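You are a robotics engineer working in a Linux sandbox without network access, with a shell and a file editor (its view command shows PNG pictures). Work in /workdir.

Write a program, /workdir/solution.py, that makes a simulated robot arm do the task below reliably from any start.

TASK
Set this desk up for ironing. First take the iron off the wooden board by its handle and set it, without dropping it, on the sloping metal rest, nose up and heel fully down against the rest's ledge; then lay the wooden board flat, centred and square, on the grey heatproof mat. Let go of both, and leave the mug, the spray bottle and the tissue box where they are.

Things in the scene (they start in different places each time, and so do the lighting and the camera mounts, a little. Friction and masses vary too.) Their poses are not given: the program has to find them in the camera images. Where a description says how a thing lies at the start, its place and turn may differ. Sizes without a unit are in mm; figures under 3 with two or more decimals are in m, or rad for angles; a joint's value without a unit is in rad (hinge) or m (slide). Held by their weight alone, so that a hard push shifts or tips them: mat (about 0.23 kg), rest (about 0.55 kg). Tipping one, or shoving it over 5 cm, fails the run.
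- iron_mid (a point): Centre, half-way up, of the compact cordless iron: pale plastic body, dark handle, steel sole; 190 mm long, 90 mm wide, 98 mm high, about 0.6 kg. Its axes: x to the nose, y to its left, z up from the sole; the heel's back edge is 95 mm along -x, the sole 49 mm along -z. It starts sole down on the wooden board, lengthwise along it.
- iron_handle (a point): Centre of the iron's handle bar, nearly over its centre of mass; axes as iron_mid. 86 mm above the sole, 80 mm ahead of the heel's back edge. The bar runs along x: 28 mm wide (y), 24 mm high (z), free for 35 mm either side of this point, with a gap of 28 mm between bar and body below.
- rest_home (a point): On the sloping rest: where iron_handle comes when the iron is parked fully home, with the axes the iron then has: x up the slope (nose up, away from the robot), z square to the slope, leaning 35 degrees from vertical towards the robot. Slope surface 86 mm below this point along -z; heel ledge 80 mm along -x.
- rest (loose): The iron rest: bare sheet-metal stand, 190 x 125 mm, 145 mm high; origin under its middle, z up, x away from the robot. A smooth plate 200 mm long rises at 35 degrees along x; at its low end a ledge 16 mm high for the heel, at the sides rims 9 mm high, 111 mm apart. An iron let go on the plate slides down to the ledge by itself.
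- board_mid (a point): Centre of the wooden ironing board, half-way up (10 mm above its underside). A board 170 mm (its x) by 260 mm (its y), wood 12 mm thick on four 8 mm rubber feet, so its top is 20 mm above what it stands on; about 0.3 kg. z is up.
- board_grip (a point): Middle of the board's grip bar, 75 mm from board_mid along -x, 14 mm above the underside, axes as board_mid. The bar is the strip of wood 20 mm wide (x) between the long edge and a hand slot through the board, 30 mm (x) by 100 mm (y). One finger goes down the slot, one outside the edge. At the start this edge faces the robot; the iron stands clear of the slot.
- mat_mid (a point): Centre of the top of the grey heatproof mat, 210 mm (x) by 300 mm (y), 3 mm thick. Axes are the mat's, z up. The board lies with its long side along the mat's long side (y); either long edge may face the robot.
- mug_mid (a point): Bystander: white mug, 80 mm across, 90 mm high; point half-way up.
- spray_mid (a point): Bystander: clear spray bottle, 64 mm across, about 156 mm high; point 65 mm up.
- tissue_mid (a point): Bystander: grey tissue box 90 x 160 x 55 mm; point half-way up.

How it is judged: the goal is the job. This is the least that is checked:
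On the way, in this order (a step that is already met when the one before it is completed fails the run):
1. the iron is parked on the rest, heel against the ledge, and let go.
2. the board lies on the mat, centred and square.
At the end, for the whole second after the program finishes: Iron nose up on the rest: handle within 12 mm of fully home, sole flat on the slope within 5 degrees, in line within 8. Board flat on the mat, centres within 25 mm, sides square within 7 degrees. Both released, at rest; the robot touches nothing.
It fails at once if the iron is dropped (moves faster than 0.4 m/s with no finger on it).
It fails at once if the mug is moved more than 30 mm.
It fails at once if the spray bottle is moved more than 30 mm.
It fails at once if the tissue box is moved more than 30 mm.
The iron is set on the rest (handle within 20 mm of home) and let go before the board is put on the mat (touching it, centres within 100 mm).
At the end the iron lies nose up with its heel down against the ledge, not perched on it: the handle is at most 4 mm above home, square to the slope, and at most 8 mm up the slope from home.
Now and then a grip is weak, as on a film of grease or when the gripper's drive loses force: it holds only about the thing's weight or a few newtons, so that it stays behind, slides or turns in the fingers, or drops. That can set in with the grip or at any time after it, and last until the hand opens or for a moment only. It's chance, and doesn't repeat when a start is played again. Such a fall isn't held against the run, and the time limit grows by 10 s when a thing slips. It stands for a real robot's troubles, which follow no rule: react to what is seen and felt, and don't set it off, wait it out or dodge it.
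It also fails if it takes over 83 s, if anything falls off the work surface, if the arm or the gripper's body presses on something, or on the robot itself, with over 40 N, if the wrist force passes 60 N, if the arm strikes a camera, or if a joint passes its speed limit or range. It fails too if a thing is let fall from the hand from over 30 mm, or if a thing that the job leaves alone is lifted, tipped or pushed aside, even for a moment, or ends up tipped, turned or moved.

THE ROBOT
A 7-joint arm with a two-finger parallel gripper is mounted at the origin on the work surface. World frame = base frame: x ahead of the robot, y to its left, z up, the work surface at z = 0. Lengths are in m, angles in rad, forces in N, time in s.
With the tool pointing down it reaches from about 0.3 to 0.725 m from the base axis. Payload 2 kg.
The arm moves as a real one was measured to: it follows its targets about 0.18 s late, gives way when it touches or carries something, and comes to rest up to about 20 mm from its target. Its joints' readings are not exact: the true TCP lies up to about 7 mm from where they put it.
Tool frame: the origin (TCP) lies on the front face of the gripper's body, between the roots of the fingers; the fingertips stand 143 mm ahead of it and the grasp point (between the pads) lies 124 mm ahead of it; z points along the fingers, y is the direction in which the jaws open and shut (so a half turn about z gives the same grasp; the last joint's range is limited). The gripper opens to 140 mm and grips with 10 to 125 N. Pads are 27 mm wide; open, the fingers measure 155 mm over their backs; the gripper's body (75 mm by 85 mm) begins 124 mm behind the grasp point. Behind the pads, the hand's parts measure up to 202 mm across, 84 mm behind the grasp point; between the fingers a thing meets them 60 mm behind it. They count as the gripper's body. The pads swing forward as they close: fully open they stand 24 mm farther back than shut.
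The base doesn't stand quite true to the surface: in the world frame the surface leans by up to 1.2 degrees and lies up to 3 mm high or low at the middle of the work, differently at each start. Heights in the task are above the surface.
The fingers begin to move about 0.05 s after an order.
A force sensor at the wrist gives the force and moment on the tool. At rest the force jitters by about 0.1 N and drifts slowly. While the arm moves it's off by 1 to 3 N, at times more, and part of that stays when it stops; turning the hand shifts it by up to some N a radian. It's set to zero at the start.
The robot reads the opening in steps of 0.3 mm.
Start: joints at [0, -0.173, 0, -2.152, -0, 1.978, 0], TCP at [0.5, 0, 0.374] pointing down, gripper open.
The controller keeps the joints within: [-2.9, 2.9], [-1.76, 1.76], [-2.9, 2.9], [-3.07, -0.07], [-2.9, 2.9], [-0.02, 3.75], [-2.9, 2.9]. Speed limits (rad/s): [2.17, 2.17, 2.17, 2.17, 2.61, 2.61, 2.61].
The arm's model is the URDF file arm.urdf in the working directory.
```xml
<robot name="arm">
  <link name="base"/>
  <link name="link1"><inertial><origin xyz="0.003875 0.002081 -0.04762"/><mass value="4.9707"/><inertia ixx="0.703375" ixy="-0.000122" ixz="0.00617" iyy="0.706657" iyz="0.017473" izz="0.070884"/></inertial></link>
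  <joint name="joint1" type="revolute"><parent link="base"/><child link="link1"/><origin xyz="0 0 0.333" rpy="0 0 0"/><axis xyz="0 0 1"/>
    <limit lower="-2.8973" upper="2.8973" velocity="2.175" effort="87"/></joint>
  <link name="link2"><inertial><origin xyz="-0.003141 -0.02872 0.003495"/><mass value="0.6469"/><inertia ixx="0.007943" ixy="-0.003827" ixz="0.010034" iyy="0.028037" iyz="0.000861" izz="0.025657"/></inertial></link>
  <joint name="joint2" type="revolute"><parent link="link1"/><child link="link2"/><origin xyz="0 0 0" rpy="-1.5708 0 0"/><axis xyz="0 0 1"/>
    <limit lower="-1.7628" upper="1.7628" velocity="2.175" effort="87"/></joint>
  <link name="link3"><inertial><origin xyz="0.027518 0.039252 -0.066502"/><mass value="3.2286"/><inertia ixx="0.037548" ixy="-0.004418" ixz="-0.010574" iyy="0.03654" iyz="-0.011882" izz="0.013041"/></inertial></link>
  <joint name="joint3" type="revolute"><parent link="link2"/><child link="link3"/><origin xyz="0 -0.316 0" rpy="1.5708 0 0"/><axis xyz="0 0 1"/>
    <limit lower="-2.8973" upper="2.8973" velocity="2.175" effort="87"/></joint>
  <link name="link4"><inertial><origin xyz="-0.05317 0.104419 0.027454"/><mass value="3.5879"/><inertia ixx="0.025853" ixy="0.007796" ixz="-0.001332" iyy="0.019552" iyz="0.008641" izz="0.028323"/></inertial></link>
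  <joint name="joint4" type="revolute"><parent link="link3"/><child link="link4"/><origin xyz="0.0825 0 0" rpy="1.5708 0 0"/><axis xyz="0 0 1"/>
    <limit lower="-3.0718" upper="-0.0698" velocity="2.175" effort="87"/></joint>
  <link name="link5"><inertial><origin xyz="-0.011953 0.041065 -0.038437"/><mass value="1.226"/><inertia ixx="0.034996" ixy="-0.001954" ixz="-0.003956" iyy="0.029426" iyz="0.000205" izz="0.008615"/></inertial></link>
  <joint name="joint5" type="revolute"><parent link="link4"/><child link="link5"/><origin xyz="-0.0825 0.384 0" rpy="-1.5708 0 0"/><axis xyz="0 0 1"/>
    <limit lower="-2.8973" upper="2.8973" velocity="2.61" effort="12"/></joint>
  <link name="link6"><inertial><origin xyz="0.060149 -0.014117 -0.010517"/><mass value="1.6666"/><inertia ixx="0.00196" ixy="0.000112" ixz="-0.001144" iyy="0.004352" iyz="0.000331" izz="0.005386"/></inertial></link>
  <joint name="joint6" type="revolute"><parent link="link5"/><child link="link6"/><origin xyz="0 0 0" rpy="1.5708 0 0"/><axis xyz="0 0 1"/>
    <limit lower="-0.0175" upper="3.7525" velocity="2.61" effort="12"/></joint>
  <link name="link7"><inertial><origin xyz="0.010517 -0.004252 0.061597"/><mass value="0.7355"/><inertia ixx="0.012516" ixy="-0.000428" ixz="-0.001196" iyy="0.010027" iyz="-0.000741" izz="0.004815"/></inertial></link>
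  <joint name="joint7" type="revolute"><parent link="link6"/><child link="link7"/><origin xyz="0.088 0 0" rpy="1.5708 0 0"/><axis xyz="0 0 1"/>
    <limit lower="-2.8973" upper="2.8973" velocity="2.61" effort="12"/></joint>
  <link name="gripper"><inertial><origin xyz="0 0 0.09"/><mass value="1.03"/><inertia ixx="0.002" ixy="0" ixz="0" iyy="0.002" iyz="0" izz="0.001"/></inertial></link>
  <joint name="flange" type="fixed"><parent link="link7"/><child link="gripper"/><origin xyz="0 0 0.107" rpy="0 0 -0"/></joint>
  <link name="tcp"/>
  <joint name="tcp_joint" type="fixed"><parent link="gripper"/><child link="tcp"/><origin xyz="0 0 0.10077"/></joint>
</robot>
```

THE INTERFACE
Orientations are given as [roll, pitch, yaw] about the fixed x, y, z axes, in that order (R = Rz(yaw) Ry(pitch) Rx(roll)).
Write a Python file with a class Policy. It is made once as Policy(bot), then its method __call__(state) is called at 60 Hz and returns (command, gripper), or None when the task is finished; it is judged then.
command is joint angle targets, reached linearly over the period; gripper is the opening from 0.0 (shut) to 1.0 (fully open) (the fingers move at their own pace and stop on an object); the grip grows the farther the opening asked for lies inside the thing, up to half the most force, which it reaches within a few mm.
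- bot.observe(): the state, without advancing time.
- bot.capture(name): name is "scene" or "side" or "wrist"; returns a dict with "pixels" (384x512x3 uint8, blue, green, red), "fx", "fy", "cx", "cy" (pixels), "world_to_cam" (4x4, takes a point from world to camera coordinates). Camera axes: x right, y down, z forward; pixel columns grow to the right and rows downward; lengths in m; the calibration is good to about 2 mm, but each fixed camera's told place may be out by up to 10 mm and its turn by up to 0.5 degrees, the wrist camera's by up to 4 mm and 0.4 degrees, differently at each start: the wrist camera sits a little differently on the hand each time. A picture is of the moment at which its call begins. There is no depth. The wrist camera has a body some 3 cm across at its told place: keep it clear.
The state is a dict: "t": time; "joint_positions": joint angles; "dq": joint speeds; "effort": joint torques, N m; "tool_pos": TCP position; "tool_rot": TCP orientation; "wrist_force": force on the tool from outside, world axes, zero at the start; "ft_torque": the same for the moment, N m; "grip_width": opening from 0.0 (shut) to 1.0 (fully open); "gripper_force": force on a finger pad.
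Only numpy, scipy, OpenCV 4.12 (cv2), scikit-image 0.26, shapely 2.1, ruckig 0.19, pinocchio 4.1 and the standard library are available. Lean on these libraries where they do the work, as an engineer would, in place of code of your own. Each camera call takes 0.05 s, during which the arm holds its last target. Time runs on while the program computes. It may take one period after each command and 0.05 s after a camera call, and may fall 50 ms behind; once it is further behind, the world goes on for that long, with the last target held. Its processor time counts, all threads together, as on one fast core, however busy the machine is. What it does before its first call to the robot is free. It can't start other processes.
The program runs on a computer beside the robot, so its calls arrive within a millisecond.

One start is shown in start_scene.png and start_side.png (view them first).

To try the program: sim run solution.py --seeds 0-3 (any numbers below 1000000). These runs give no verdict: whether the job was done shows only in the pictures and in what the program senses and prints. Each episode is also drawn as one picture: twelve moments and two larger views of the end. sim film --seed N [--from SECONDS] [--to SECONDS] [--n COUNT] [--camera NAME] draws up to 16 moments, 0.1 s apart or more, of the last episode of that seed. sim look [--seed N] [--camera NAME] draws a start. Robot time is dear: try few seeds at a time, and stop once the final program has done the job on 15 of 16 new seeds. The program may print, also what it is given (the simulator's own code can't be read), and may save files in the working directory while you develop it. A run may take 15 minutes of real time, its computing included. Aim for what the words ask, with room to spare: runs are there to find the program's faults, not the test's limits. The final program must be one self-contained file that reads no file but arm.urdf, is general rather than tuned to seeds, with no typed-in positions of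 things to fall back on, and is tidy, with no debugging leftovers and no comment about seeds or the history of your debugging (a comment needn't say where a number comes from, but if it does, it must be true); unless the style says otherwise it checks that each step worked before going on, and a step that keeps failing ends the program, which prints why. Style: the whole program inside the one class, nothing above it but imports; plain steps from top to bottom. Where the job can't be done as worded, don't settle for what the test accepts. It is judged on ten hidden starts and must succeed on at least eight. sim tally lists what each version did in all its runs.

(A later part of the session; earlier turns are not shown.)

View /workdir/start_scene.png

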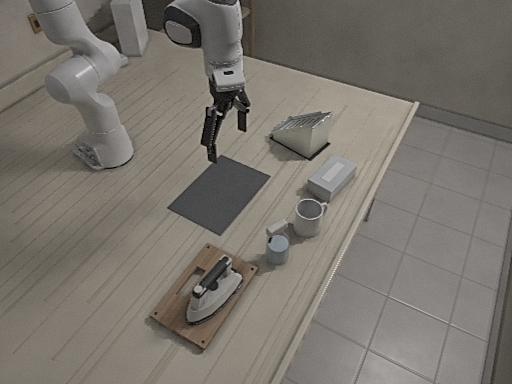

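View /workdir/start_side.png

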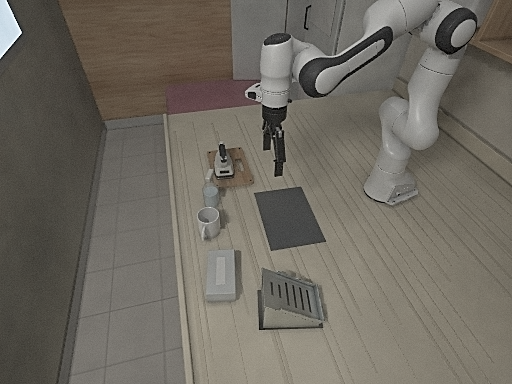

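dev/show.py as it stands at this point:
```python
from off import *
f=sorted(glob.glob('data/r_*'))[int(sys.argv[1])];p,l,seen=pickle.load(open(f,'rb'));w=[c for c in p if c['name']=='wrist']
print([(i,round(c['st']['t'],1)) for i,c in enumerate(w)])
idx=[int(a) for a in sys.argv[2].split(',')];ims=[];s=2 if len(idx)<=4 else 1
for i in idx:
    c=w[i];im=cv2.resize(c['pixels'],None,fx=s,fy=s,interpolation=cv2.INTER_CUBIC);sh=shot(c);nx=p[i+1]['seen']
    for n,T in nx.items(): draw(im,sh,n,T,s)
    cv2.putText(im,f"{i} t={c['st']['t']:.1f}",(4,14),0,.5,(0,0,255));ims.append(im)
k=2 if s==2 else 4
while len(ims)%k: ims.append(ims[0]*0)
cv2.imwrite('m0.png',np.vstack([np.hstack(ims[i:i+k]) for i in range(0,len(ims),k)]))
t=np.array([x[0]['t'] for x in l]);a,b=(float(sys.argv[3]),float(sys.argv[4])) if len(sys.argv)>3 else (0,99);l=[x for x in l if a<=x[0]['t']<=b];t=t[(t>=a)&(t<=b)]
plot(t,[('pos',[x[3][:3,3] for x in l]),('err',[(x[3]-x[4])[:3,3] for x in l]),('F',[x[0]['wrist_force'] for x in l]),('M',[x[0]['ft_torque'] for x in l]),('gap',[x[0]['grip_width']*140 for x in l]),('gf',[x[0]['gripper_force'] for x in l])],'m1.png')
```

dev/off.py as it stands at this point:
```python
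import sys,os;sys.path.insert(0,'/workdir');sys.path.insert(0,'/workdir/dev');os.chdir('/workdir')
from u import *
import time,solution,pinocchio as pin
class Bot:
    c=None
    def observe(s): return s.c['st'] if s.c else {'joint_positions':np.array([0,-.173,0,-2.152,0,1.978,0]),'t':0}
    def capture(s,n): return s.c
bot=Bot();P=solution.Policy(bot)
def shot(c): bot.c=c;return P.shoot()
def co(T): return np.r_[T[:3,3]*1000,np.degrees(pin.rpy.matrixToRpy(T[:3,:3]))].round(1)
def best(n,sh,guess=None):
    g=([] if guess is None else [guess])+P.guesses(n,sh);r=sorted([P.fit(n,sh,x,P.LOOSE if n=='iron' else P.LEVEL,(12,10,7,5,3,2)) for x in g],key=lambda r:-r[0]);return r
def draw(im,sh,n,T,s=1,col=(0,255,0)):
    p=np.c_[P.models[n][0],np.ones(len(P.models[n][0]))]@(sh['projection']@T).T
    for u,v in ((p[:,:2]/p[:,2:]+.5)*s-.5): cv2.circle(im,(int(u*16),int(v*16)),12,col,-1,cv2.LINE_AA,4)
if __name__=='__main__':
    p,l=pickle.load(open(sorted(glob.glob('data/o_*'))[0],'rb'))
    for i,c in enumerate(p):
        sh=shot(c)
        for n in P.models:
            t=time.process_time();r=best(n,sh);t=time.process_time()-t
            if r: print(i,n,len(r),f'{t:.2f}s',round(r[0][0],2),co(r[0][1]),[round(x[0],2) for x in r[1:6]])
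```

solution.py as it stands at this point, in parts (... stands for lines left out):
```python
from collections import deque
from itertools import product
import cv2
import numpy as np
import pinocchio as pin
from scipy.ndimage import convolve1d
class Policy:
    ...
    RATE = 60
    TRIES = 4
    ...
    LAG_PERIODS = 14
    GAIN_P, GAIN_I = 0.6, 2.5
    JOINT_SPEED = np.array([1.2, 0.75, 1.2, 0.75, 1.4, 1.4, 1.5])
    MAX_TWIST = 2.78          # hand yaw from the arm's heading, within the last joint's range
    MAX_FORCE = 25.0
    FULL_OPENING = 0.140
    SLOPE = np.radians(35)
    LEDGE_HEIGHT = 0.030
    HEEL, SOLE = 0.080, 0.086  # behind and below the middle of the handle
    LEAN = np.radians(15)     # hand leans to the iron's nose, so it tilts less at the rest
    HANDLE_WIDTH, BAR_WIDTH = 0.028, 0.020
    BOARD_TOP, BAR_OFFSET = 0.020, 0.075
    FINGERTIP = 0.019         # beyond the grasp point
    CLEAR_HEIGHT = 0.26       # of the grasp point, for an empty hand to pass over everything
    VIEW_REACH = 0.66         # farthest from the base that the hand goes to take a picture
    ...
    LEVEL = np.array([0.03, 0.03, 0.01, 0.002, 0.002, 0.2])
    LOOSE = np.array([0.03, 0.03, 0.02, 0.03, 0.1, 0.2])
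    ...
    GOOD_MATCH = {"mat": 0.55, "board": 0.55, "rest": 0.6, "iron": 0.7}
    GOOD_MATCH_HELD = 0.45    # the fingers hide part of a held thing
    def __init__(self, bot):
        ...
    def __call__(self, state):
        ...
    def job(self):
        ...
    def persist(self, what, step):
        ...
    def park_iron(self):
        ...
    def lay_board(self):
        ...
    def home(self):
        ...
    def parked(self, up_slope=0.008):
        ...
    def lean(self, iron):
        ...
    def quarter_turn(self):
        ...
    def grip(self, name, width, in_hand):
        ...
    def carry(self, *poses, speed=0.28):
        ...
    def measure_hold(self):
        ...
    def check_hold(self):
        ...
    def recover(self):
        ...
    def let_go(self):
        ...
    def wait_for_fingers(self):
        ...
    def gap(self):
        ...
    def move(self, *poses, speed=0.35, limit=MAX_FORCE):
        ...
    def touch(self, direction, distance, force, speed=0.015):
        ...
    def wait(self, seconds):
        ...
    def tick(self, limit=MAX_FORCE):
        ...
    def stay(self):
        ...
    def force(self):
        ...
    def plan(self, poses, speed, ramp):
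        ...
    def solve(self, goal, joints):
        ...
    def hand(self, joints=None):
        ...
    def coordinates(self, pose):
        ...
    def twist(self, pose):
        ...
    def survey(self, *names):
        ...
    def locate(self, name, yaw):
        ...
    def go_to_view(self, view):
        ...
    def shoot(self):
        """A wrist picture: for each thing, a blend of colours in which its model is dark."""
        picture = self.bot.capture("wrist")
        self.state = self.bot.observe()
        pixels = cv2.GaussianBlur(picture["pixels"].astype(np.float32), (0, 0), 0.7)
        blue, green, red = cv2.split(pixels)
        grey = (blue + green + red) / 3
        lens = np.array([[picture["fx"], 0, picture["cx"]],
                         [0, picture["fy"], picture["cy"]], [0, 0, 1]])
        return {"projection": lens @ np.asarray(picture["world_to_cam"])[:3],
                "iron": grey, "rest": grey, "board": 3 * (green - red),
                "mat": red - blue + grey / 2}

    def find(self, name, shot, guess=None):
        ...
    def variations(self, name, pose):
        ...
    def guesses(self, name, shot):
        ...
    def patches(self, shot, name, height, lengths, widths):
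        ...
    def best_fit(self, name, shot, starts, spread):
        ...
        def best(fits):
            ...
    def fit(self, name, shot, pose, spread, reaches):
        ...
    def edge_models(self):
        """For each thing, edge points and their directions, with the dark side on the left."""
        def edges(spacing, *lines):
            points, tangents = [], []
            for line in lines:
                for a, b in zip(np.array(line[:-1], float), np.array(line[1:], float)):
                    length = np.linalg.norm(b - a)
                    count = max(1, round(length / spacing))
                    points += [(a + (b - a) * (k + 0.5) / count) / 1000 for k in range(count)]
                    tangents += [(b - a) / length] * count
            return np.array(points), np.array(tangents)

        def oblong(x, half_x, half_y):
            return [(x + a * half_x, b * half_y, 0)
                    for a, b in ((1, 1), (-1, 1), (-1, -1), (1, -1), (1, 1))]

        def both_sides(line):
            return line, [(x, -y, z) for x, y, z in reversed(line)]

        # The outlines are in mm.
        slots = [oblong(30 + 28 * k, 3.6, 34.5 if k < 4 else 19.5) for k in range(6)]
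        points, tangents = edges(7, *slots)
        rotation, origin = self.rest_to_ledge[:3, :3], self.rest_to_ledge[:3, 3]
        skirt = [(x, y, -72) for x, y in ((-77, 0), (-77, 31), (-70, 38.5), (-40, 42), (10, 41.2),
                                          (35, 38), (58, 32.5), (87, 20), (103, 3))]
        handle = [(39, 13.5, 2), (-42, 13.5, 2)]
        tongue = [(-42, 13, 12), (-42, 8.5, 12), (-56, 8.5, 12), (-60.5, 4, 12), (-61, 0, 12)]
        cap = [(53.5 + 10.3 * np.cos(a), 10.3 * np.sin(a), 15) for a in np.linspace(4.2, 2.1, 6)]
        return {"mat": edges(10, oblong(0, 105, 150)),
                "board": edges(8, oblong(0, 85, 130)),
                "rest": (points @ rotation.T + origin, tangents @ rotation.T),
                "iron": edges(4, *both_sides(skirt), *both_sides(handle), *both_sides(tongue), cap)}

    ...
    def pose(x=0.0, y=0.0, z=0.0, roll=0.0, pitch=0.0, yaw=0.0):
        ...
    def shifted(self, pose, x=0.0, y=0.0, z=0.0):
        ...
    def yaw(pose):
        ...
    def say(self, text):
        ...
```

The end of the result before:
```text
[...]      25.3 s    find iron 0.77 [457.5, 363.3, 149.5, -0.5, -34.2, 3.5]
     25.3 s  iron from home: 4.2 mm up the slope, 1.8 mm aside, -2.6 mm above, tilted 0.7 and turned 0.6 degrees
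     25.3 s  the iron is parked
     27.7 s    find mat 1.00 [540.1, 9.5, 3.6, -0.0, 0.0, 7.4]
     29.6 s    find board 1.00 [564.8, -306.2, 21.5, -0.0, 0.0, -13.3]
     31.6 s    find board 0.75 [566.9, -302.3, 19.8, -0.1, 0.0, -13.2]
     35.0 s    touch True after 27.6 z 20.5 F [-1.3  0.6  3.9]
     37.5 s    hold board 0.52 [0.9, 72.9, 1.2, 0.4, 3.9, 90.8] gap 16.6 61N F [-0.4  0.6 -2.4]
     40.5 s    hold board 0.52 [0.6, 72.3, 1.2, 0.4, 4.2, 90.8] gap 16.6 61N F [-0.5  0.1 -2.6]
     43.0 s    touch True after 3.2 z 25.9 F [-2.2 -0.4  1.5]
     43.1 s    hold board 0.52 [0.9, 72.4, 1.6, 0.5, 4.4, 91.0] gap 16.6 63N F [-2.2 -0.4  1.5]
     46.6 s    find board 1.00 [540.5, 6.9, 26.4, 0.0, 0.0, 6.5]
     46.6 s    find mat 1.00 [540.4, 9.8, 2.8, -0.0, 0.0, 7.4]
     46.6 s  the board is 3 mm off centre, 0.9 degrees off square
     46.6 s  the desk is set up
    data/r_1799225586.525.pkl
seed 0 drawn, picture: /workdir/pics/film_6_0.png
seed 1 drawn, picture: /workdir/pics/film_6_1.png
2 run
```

```bash
cd /workdir/dev; python3 show.py -2 13,14,15,17 31 47
```

View /workdir/m0.png

View /workdir/m1.png

View /workdir/pics/film_6_1.png

```text
[(0, 1.9), (1, 2.1), (2, 4.6), (3, 7.7), (4, 9.3), (5, 13.2), (6, 16.7), (7, 18.5), (8, 21.6), (9, 23.5), (10, 25.3), (11, 27.7), (12, 29.6), (13, 31.6), (14, 37.5), (15, 40.5), (16, 43.1), (17, 46.6), (18, 46.6)]
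```

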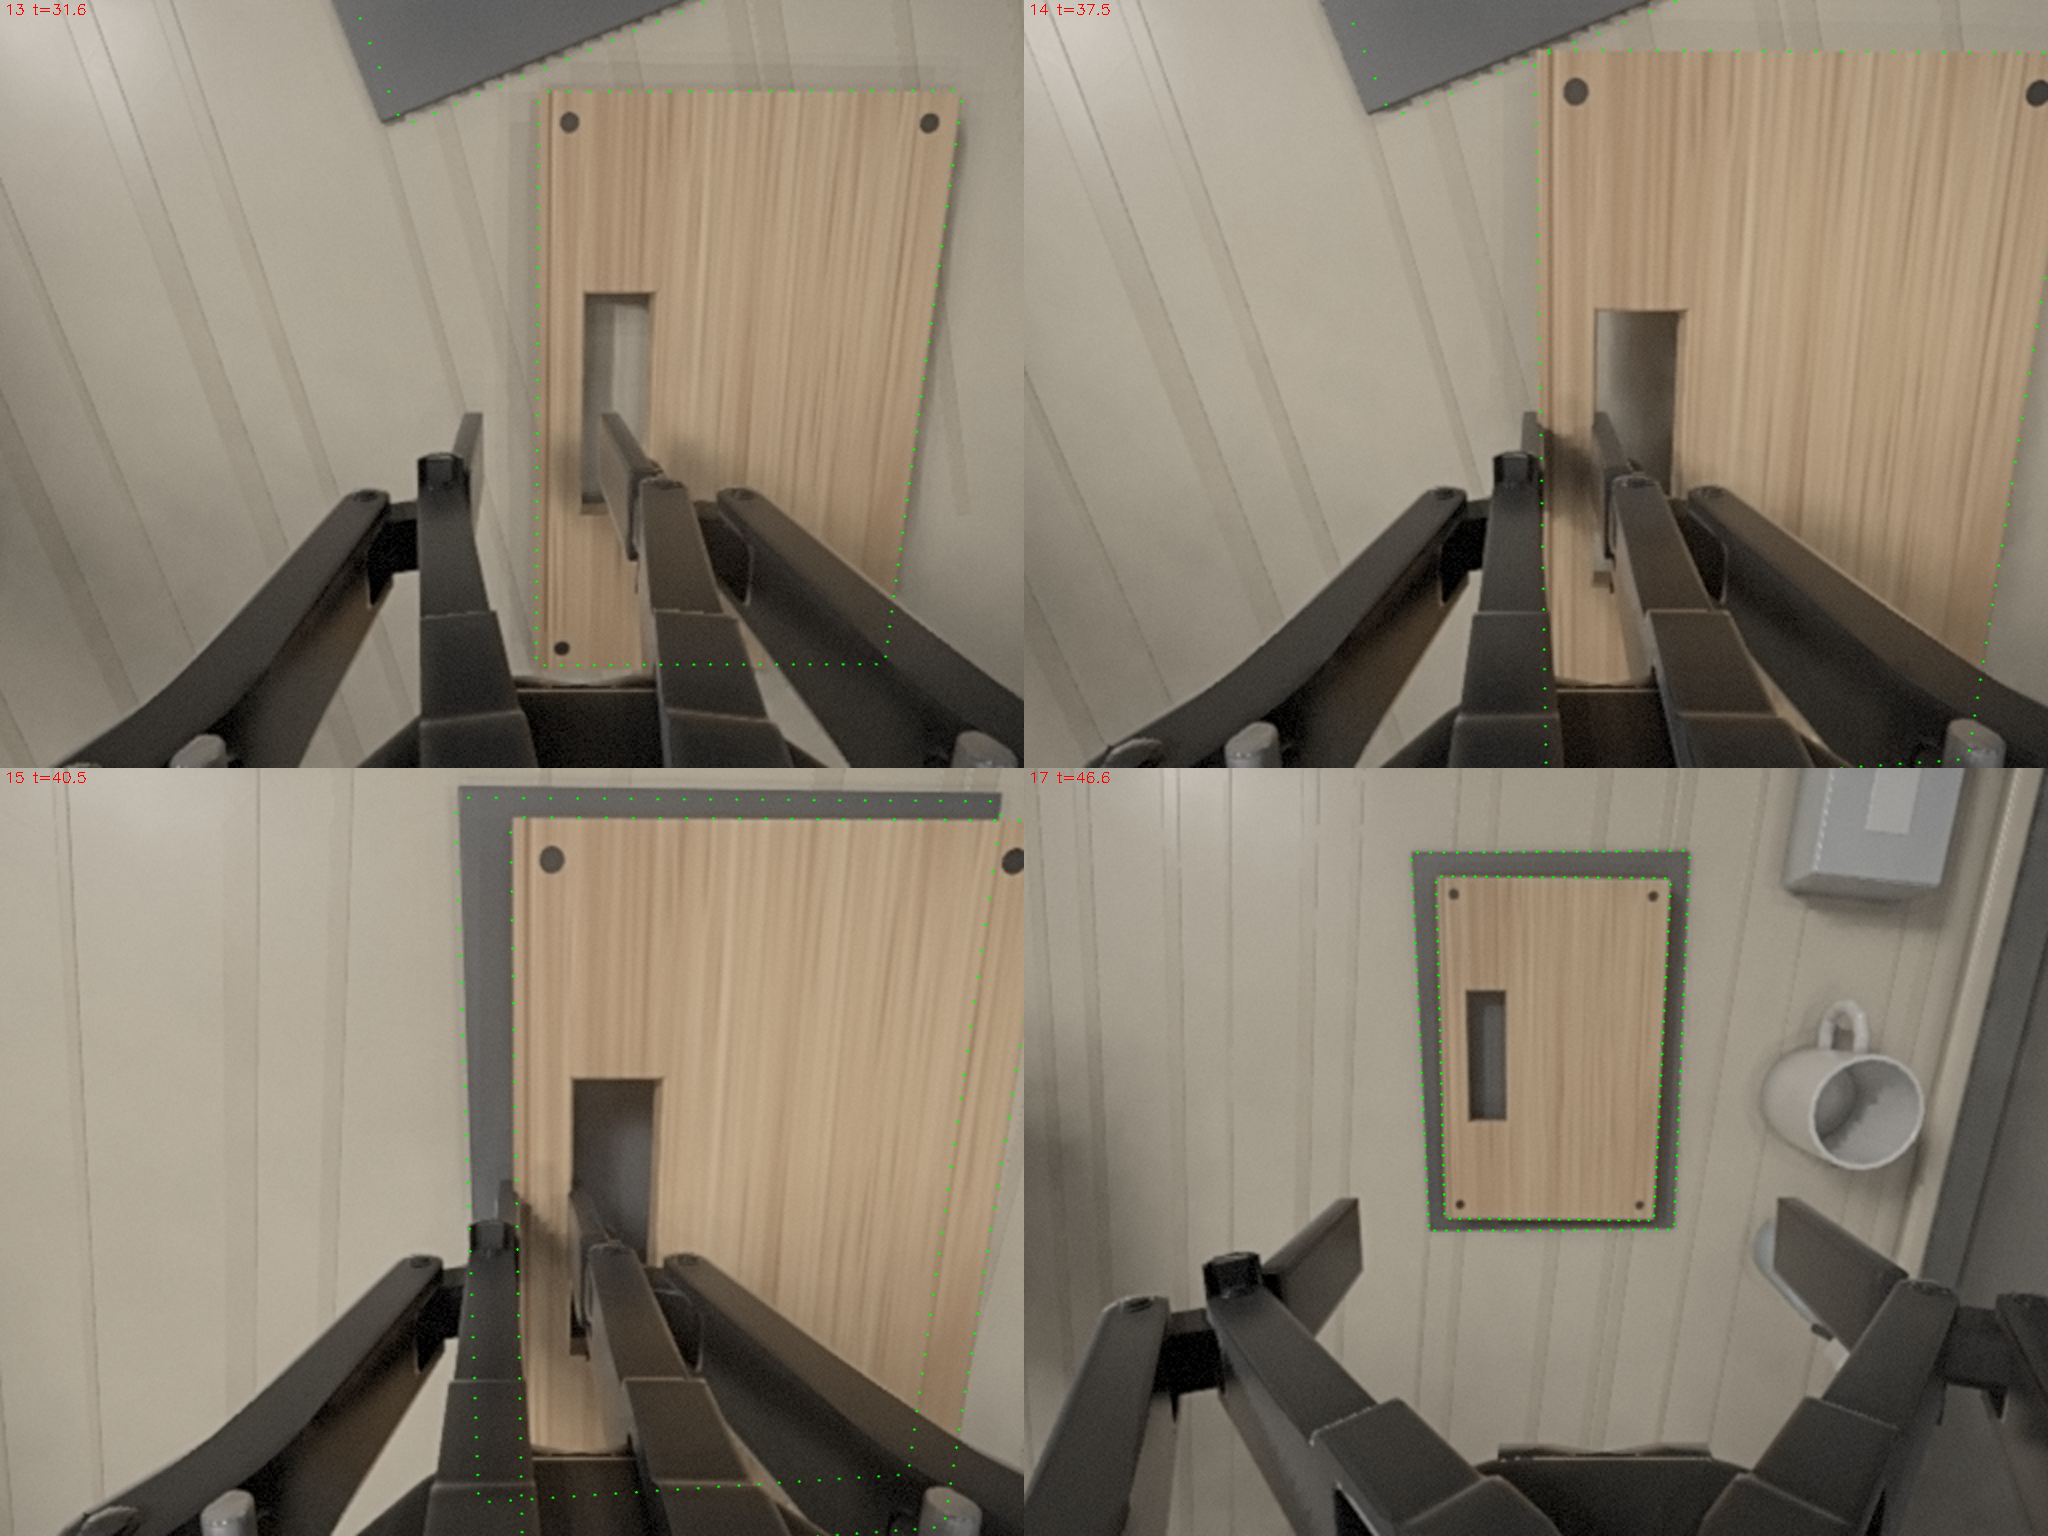

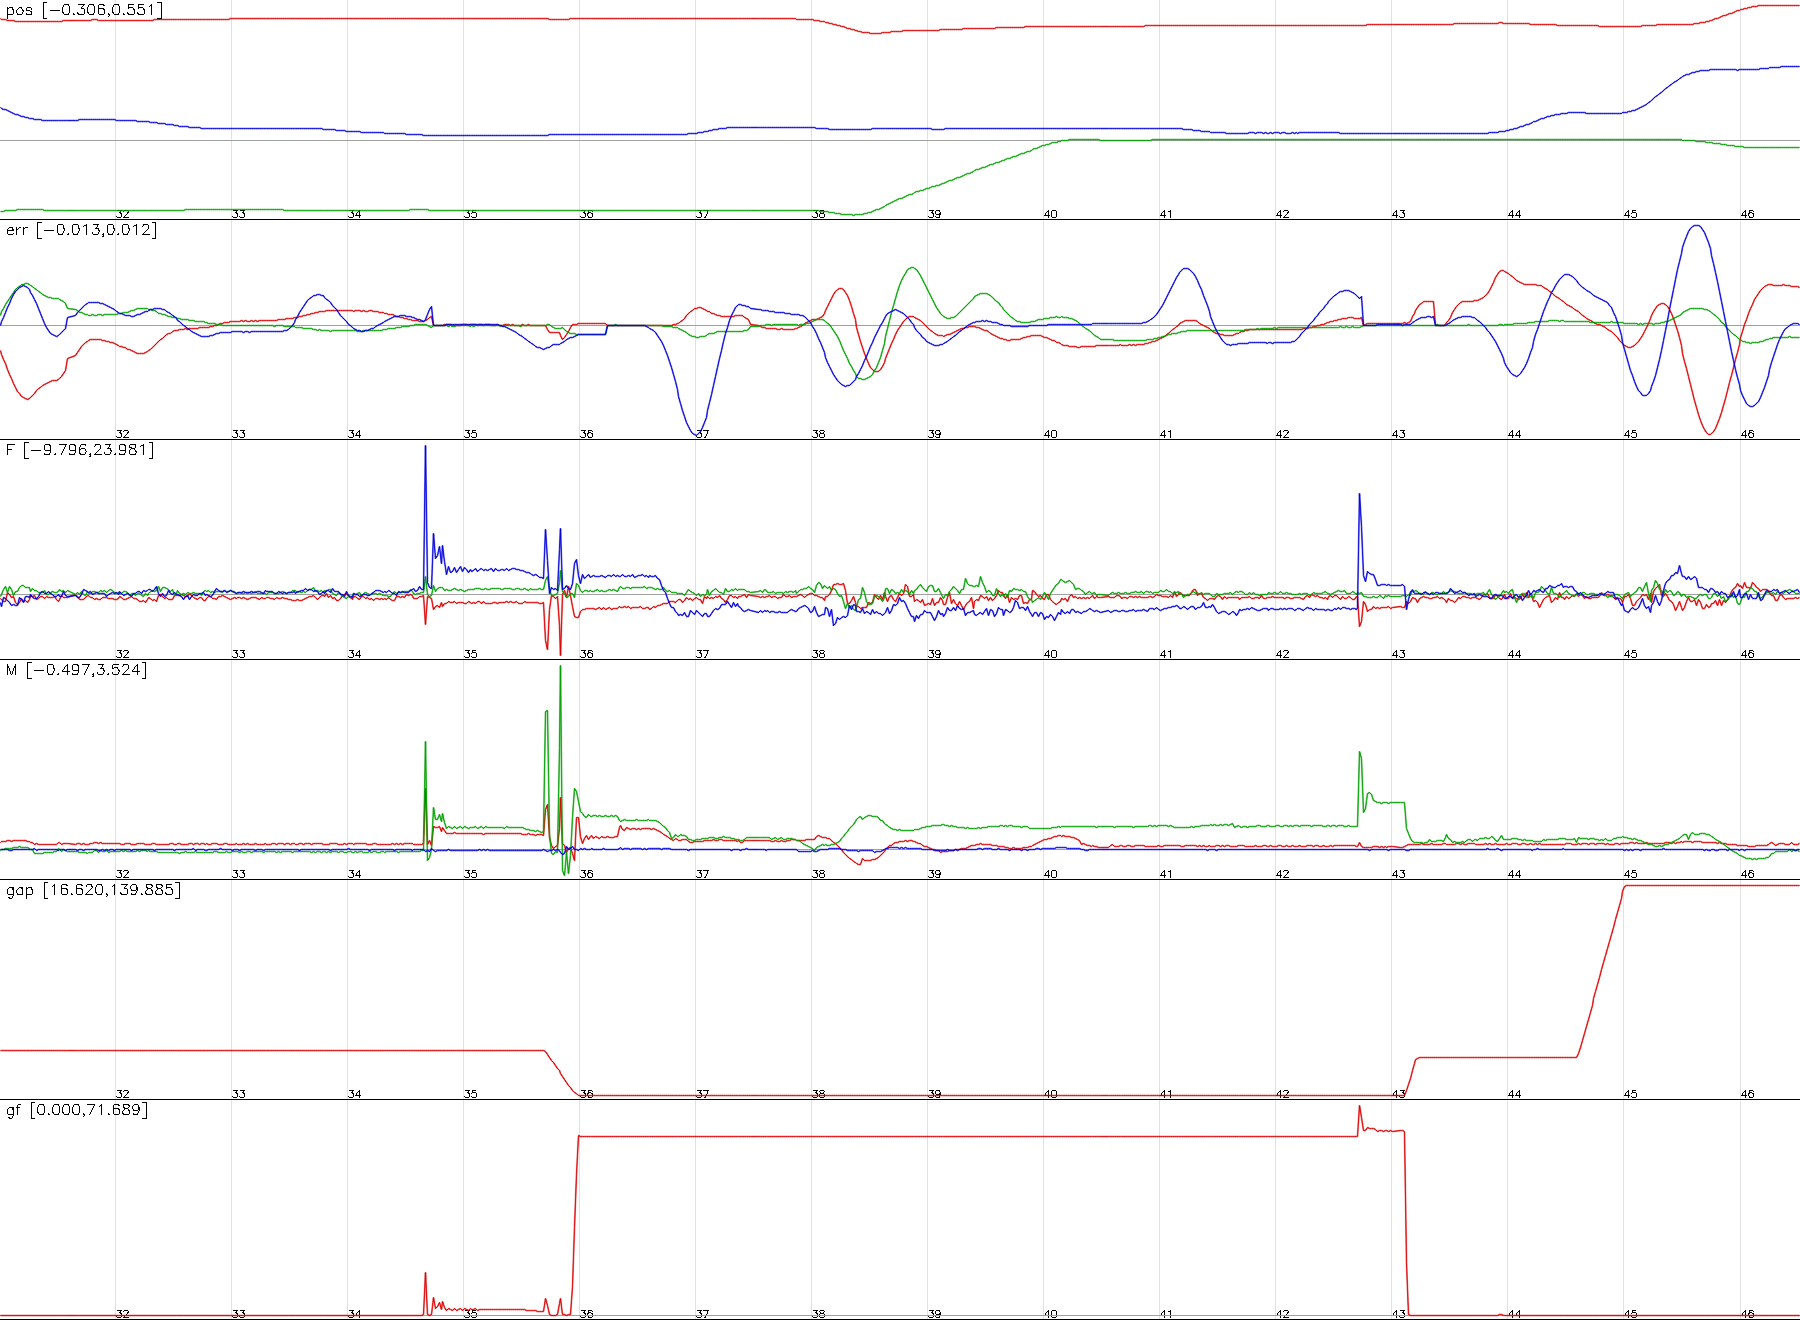

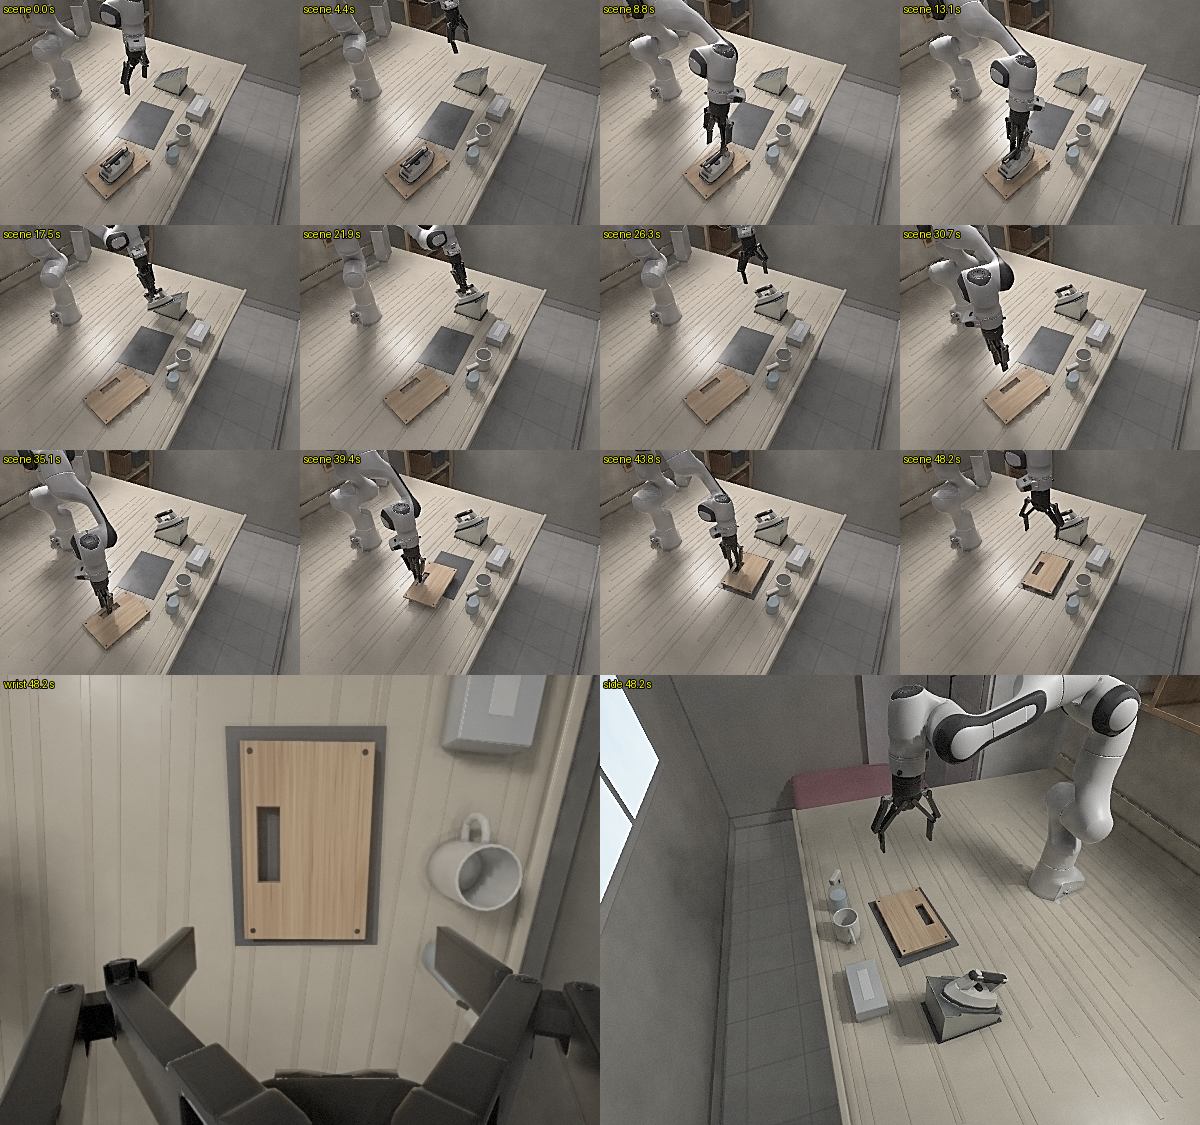

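```bash
cd /workdir; python3 - <<'E'
s=open('solution.py').read()
def rep(a,b):
    global s
    assert a in s,a
    s=s.replace(a,b)
rep('''        return {"mat": edges(10, oblong(0, 105, 150)),
                "board": edges(8, oblong(0, 85, 130)),''','''        screws = [arc(x, y, 0, 3.7, 2 * np.pi, 0) for x, y in product((-73, 73), (-118, 118))]
        return {"mat": edges(10, oblong(0, 105, 150)),
                "board": edges(8, oblong(0, 85, 130), *screws),''')
rep('''        cap = [(53.5 + 10.3 * np.cos(a), 10.3 * np.sin(a), 15) for a in np.linspace(4.2, 2.1, 6)]
''','''        cap = arc(53.5, 0, 15, 10.3, 4.2, 2.1)
''')
rep('''        def both_sides(line):''','''        def arc(x, y, z, radius, start, end):
            return [(x + radius * np.cos(a), y + radius * np.sin(a), z)
                    for a in np.linspace(start, end, 7)]

        def both_sides(line):''')
rep('''        picture = self.bot.capture("wrist")
''','''        hand = self.hand(self.bot.observe()["joint_positions"])
        picture = self.bot.capture("wrist")
''')
rep('''np.asarray(picture["world_to_cam"])[:3],
''','''np.asarray(picture["world_to_cam"])[:3], "hand": hand,
''')
open('solution.py','w').write(s)
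E
cd dev; cat > bh.py <<'E'
from off import *
for f in sorted(glob.glob('data/r_*'))[2:]:
    p,l,seen=pickle.load(open(f,'rb'));print(f)
    for i,c in enumerate(p):
        if c['name']=='wrist' and c['st']['grip_width']<.14 and c['st']['gripper_force']>5:
            sh=shot(c);P.held='board';h=sh['hand'];G=P.pose(0,.075*np.sign(c['in_hand'][1,3]),0,yaw=np.sign(c['in_hand'][1,3])*np.pi/2)
            for st in (P.variations('board',h@G),[h@G]):
                m,T=P.best_fit('board',sh,st,P.LOOSE);print(i,round(m,2),co(np.linalg.inv(h)@T))
    P.held=None
    for i in (0,12,13,17): m,T=P.best_fit('board',shot(p[i]),P.guesses('board',shot(p[i]))+[p[i+1]['seen']['board']],P.LEVEL);print('free',round(m,2),co(T))
E
OMP_NUM_THREADS=1 python3 bh.py; python3 show.py -2 1,8,9,10
```

View /workdir/m0.png

```text
data/r_1799225586.525.pkl
14 0.48 [ 0.7 72.9  0.8  0.3  3.7 90.8]
14 0.48 [ 0.6 72.8  0.6  0.2  3.5 90.7]
15 0.5 [ 0.5 72.3  1.2  0.3  4.2 90.8]
15 0.5 [ 0.5 72.3  1.2  0.3  4.2 90.8]
16 0.48 [ 0.6 72.4  1.1  0.3  4.1 90.9]
16 0.48 [ 0.5 72.3  0.8  0.3  3.9 90.8]
free 0.82 [ 580.7 -306.3   27.5   -0.     0.   -13.1]
free 0.91 [ 564.8 -306.2   21.5   -0.     0.   -13.4]
free 0.7 [ 566.8 -302.4   20.2   -0.1    0.1  -13.2]
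free 0.95 [540.5   6.9  26.2  -0.    0.    6.5]
data/r_1799225586.790.pkl
14 0.41 [-0.4 75.1 -0.1  0.1  0.1 89.8]
14 0.41 [-0.4 75.1 -0.1  0.1  0.1 89.8]
15 0.4 [-0.5 74.2 -0.1  0.7  0.4 89.9]
15 0.4 [-0.5 74.2 -0.1  0.7  0.4 89.9]
16 0.39 [-0.6 74.6  0.8  0.1 -0.8 89.7]
16 0.39 [-0.6 74.6  0.8  0.1 -0.8 89.7]
free 0.82 [ 629.1 -242.8   28.5   -0.     0.    34.2]
free 0.99 [ 620.4 -247.    22.3   -0.    -0.    34.4]
free 0.79 [ 619.4 -243.9   21.7    0.    -0.    34.3]
free 0.98 [525.7  91.5  30.8   0.    0.   -5.3]
[(0, 1.9), (1, 2.1), (2, 4.6), (3, 7.7), (4, 9.3), (5, 13.2), (6, 16.7), (7, 18.5), (8, 21.6), (9, 23.5), (10, 25.3), (11, 27.7), (12, 29.6), (13, 31.6), (14, 37.5), (15, 40.5), (16, 43.1), (17, 46.6), (18, 46.6)]
```

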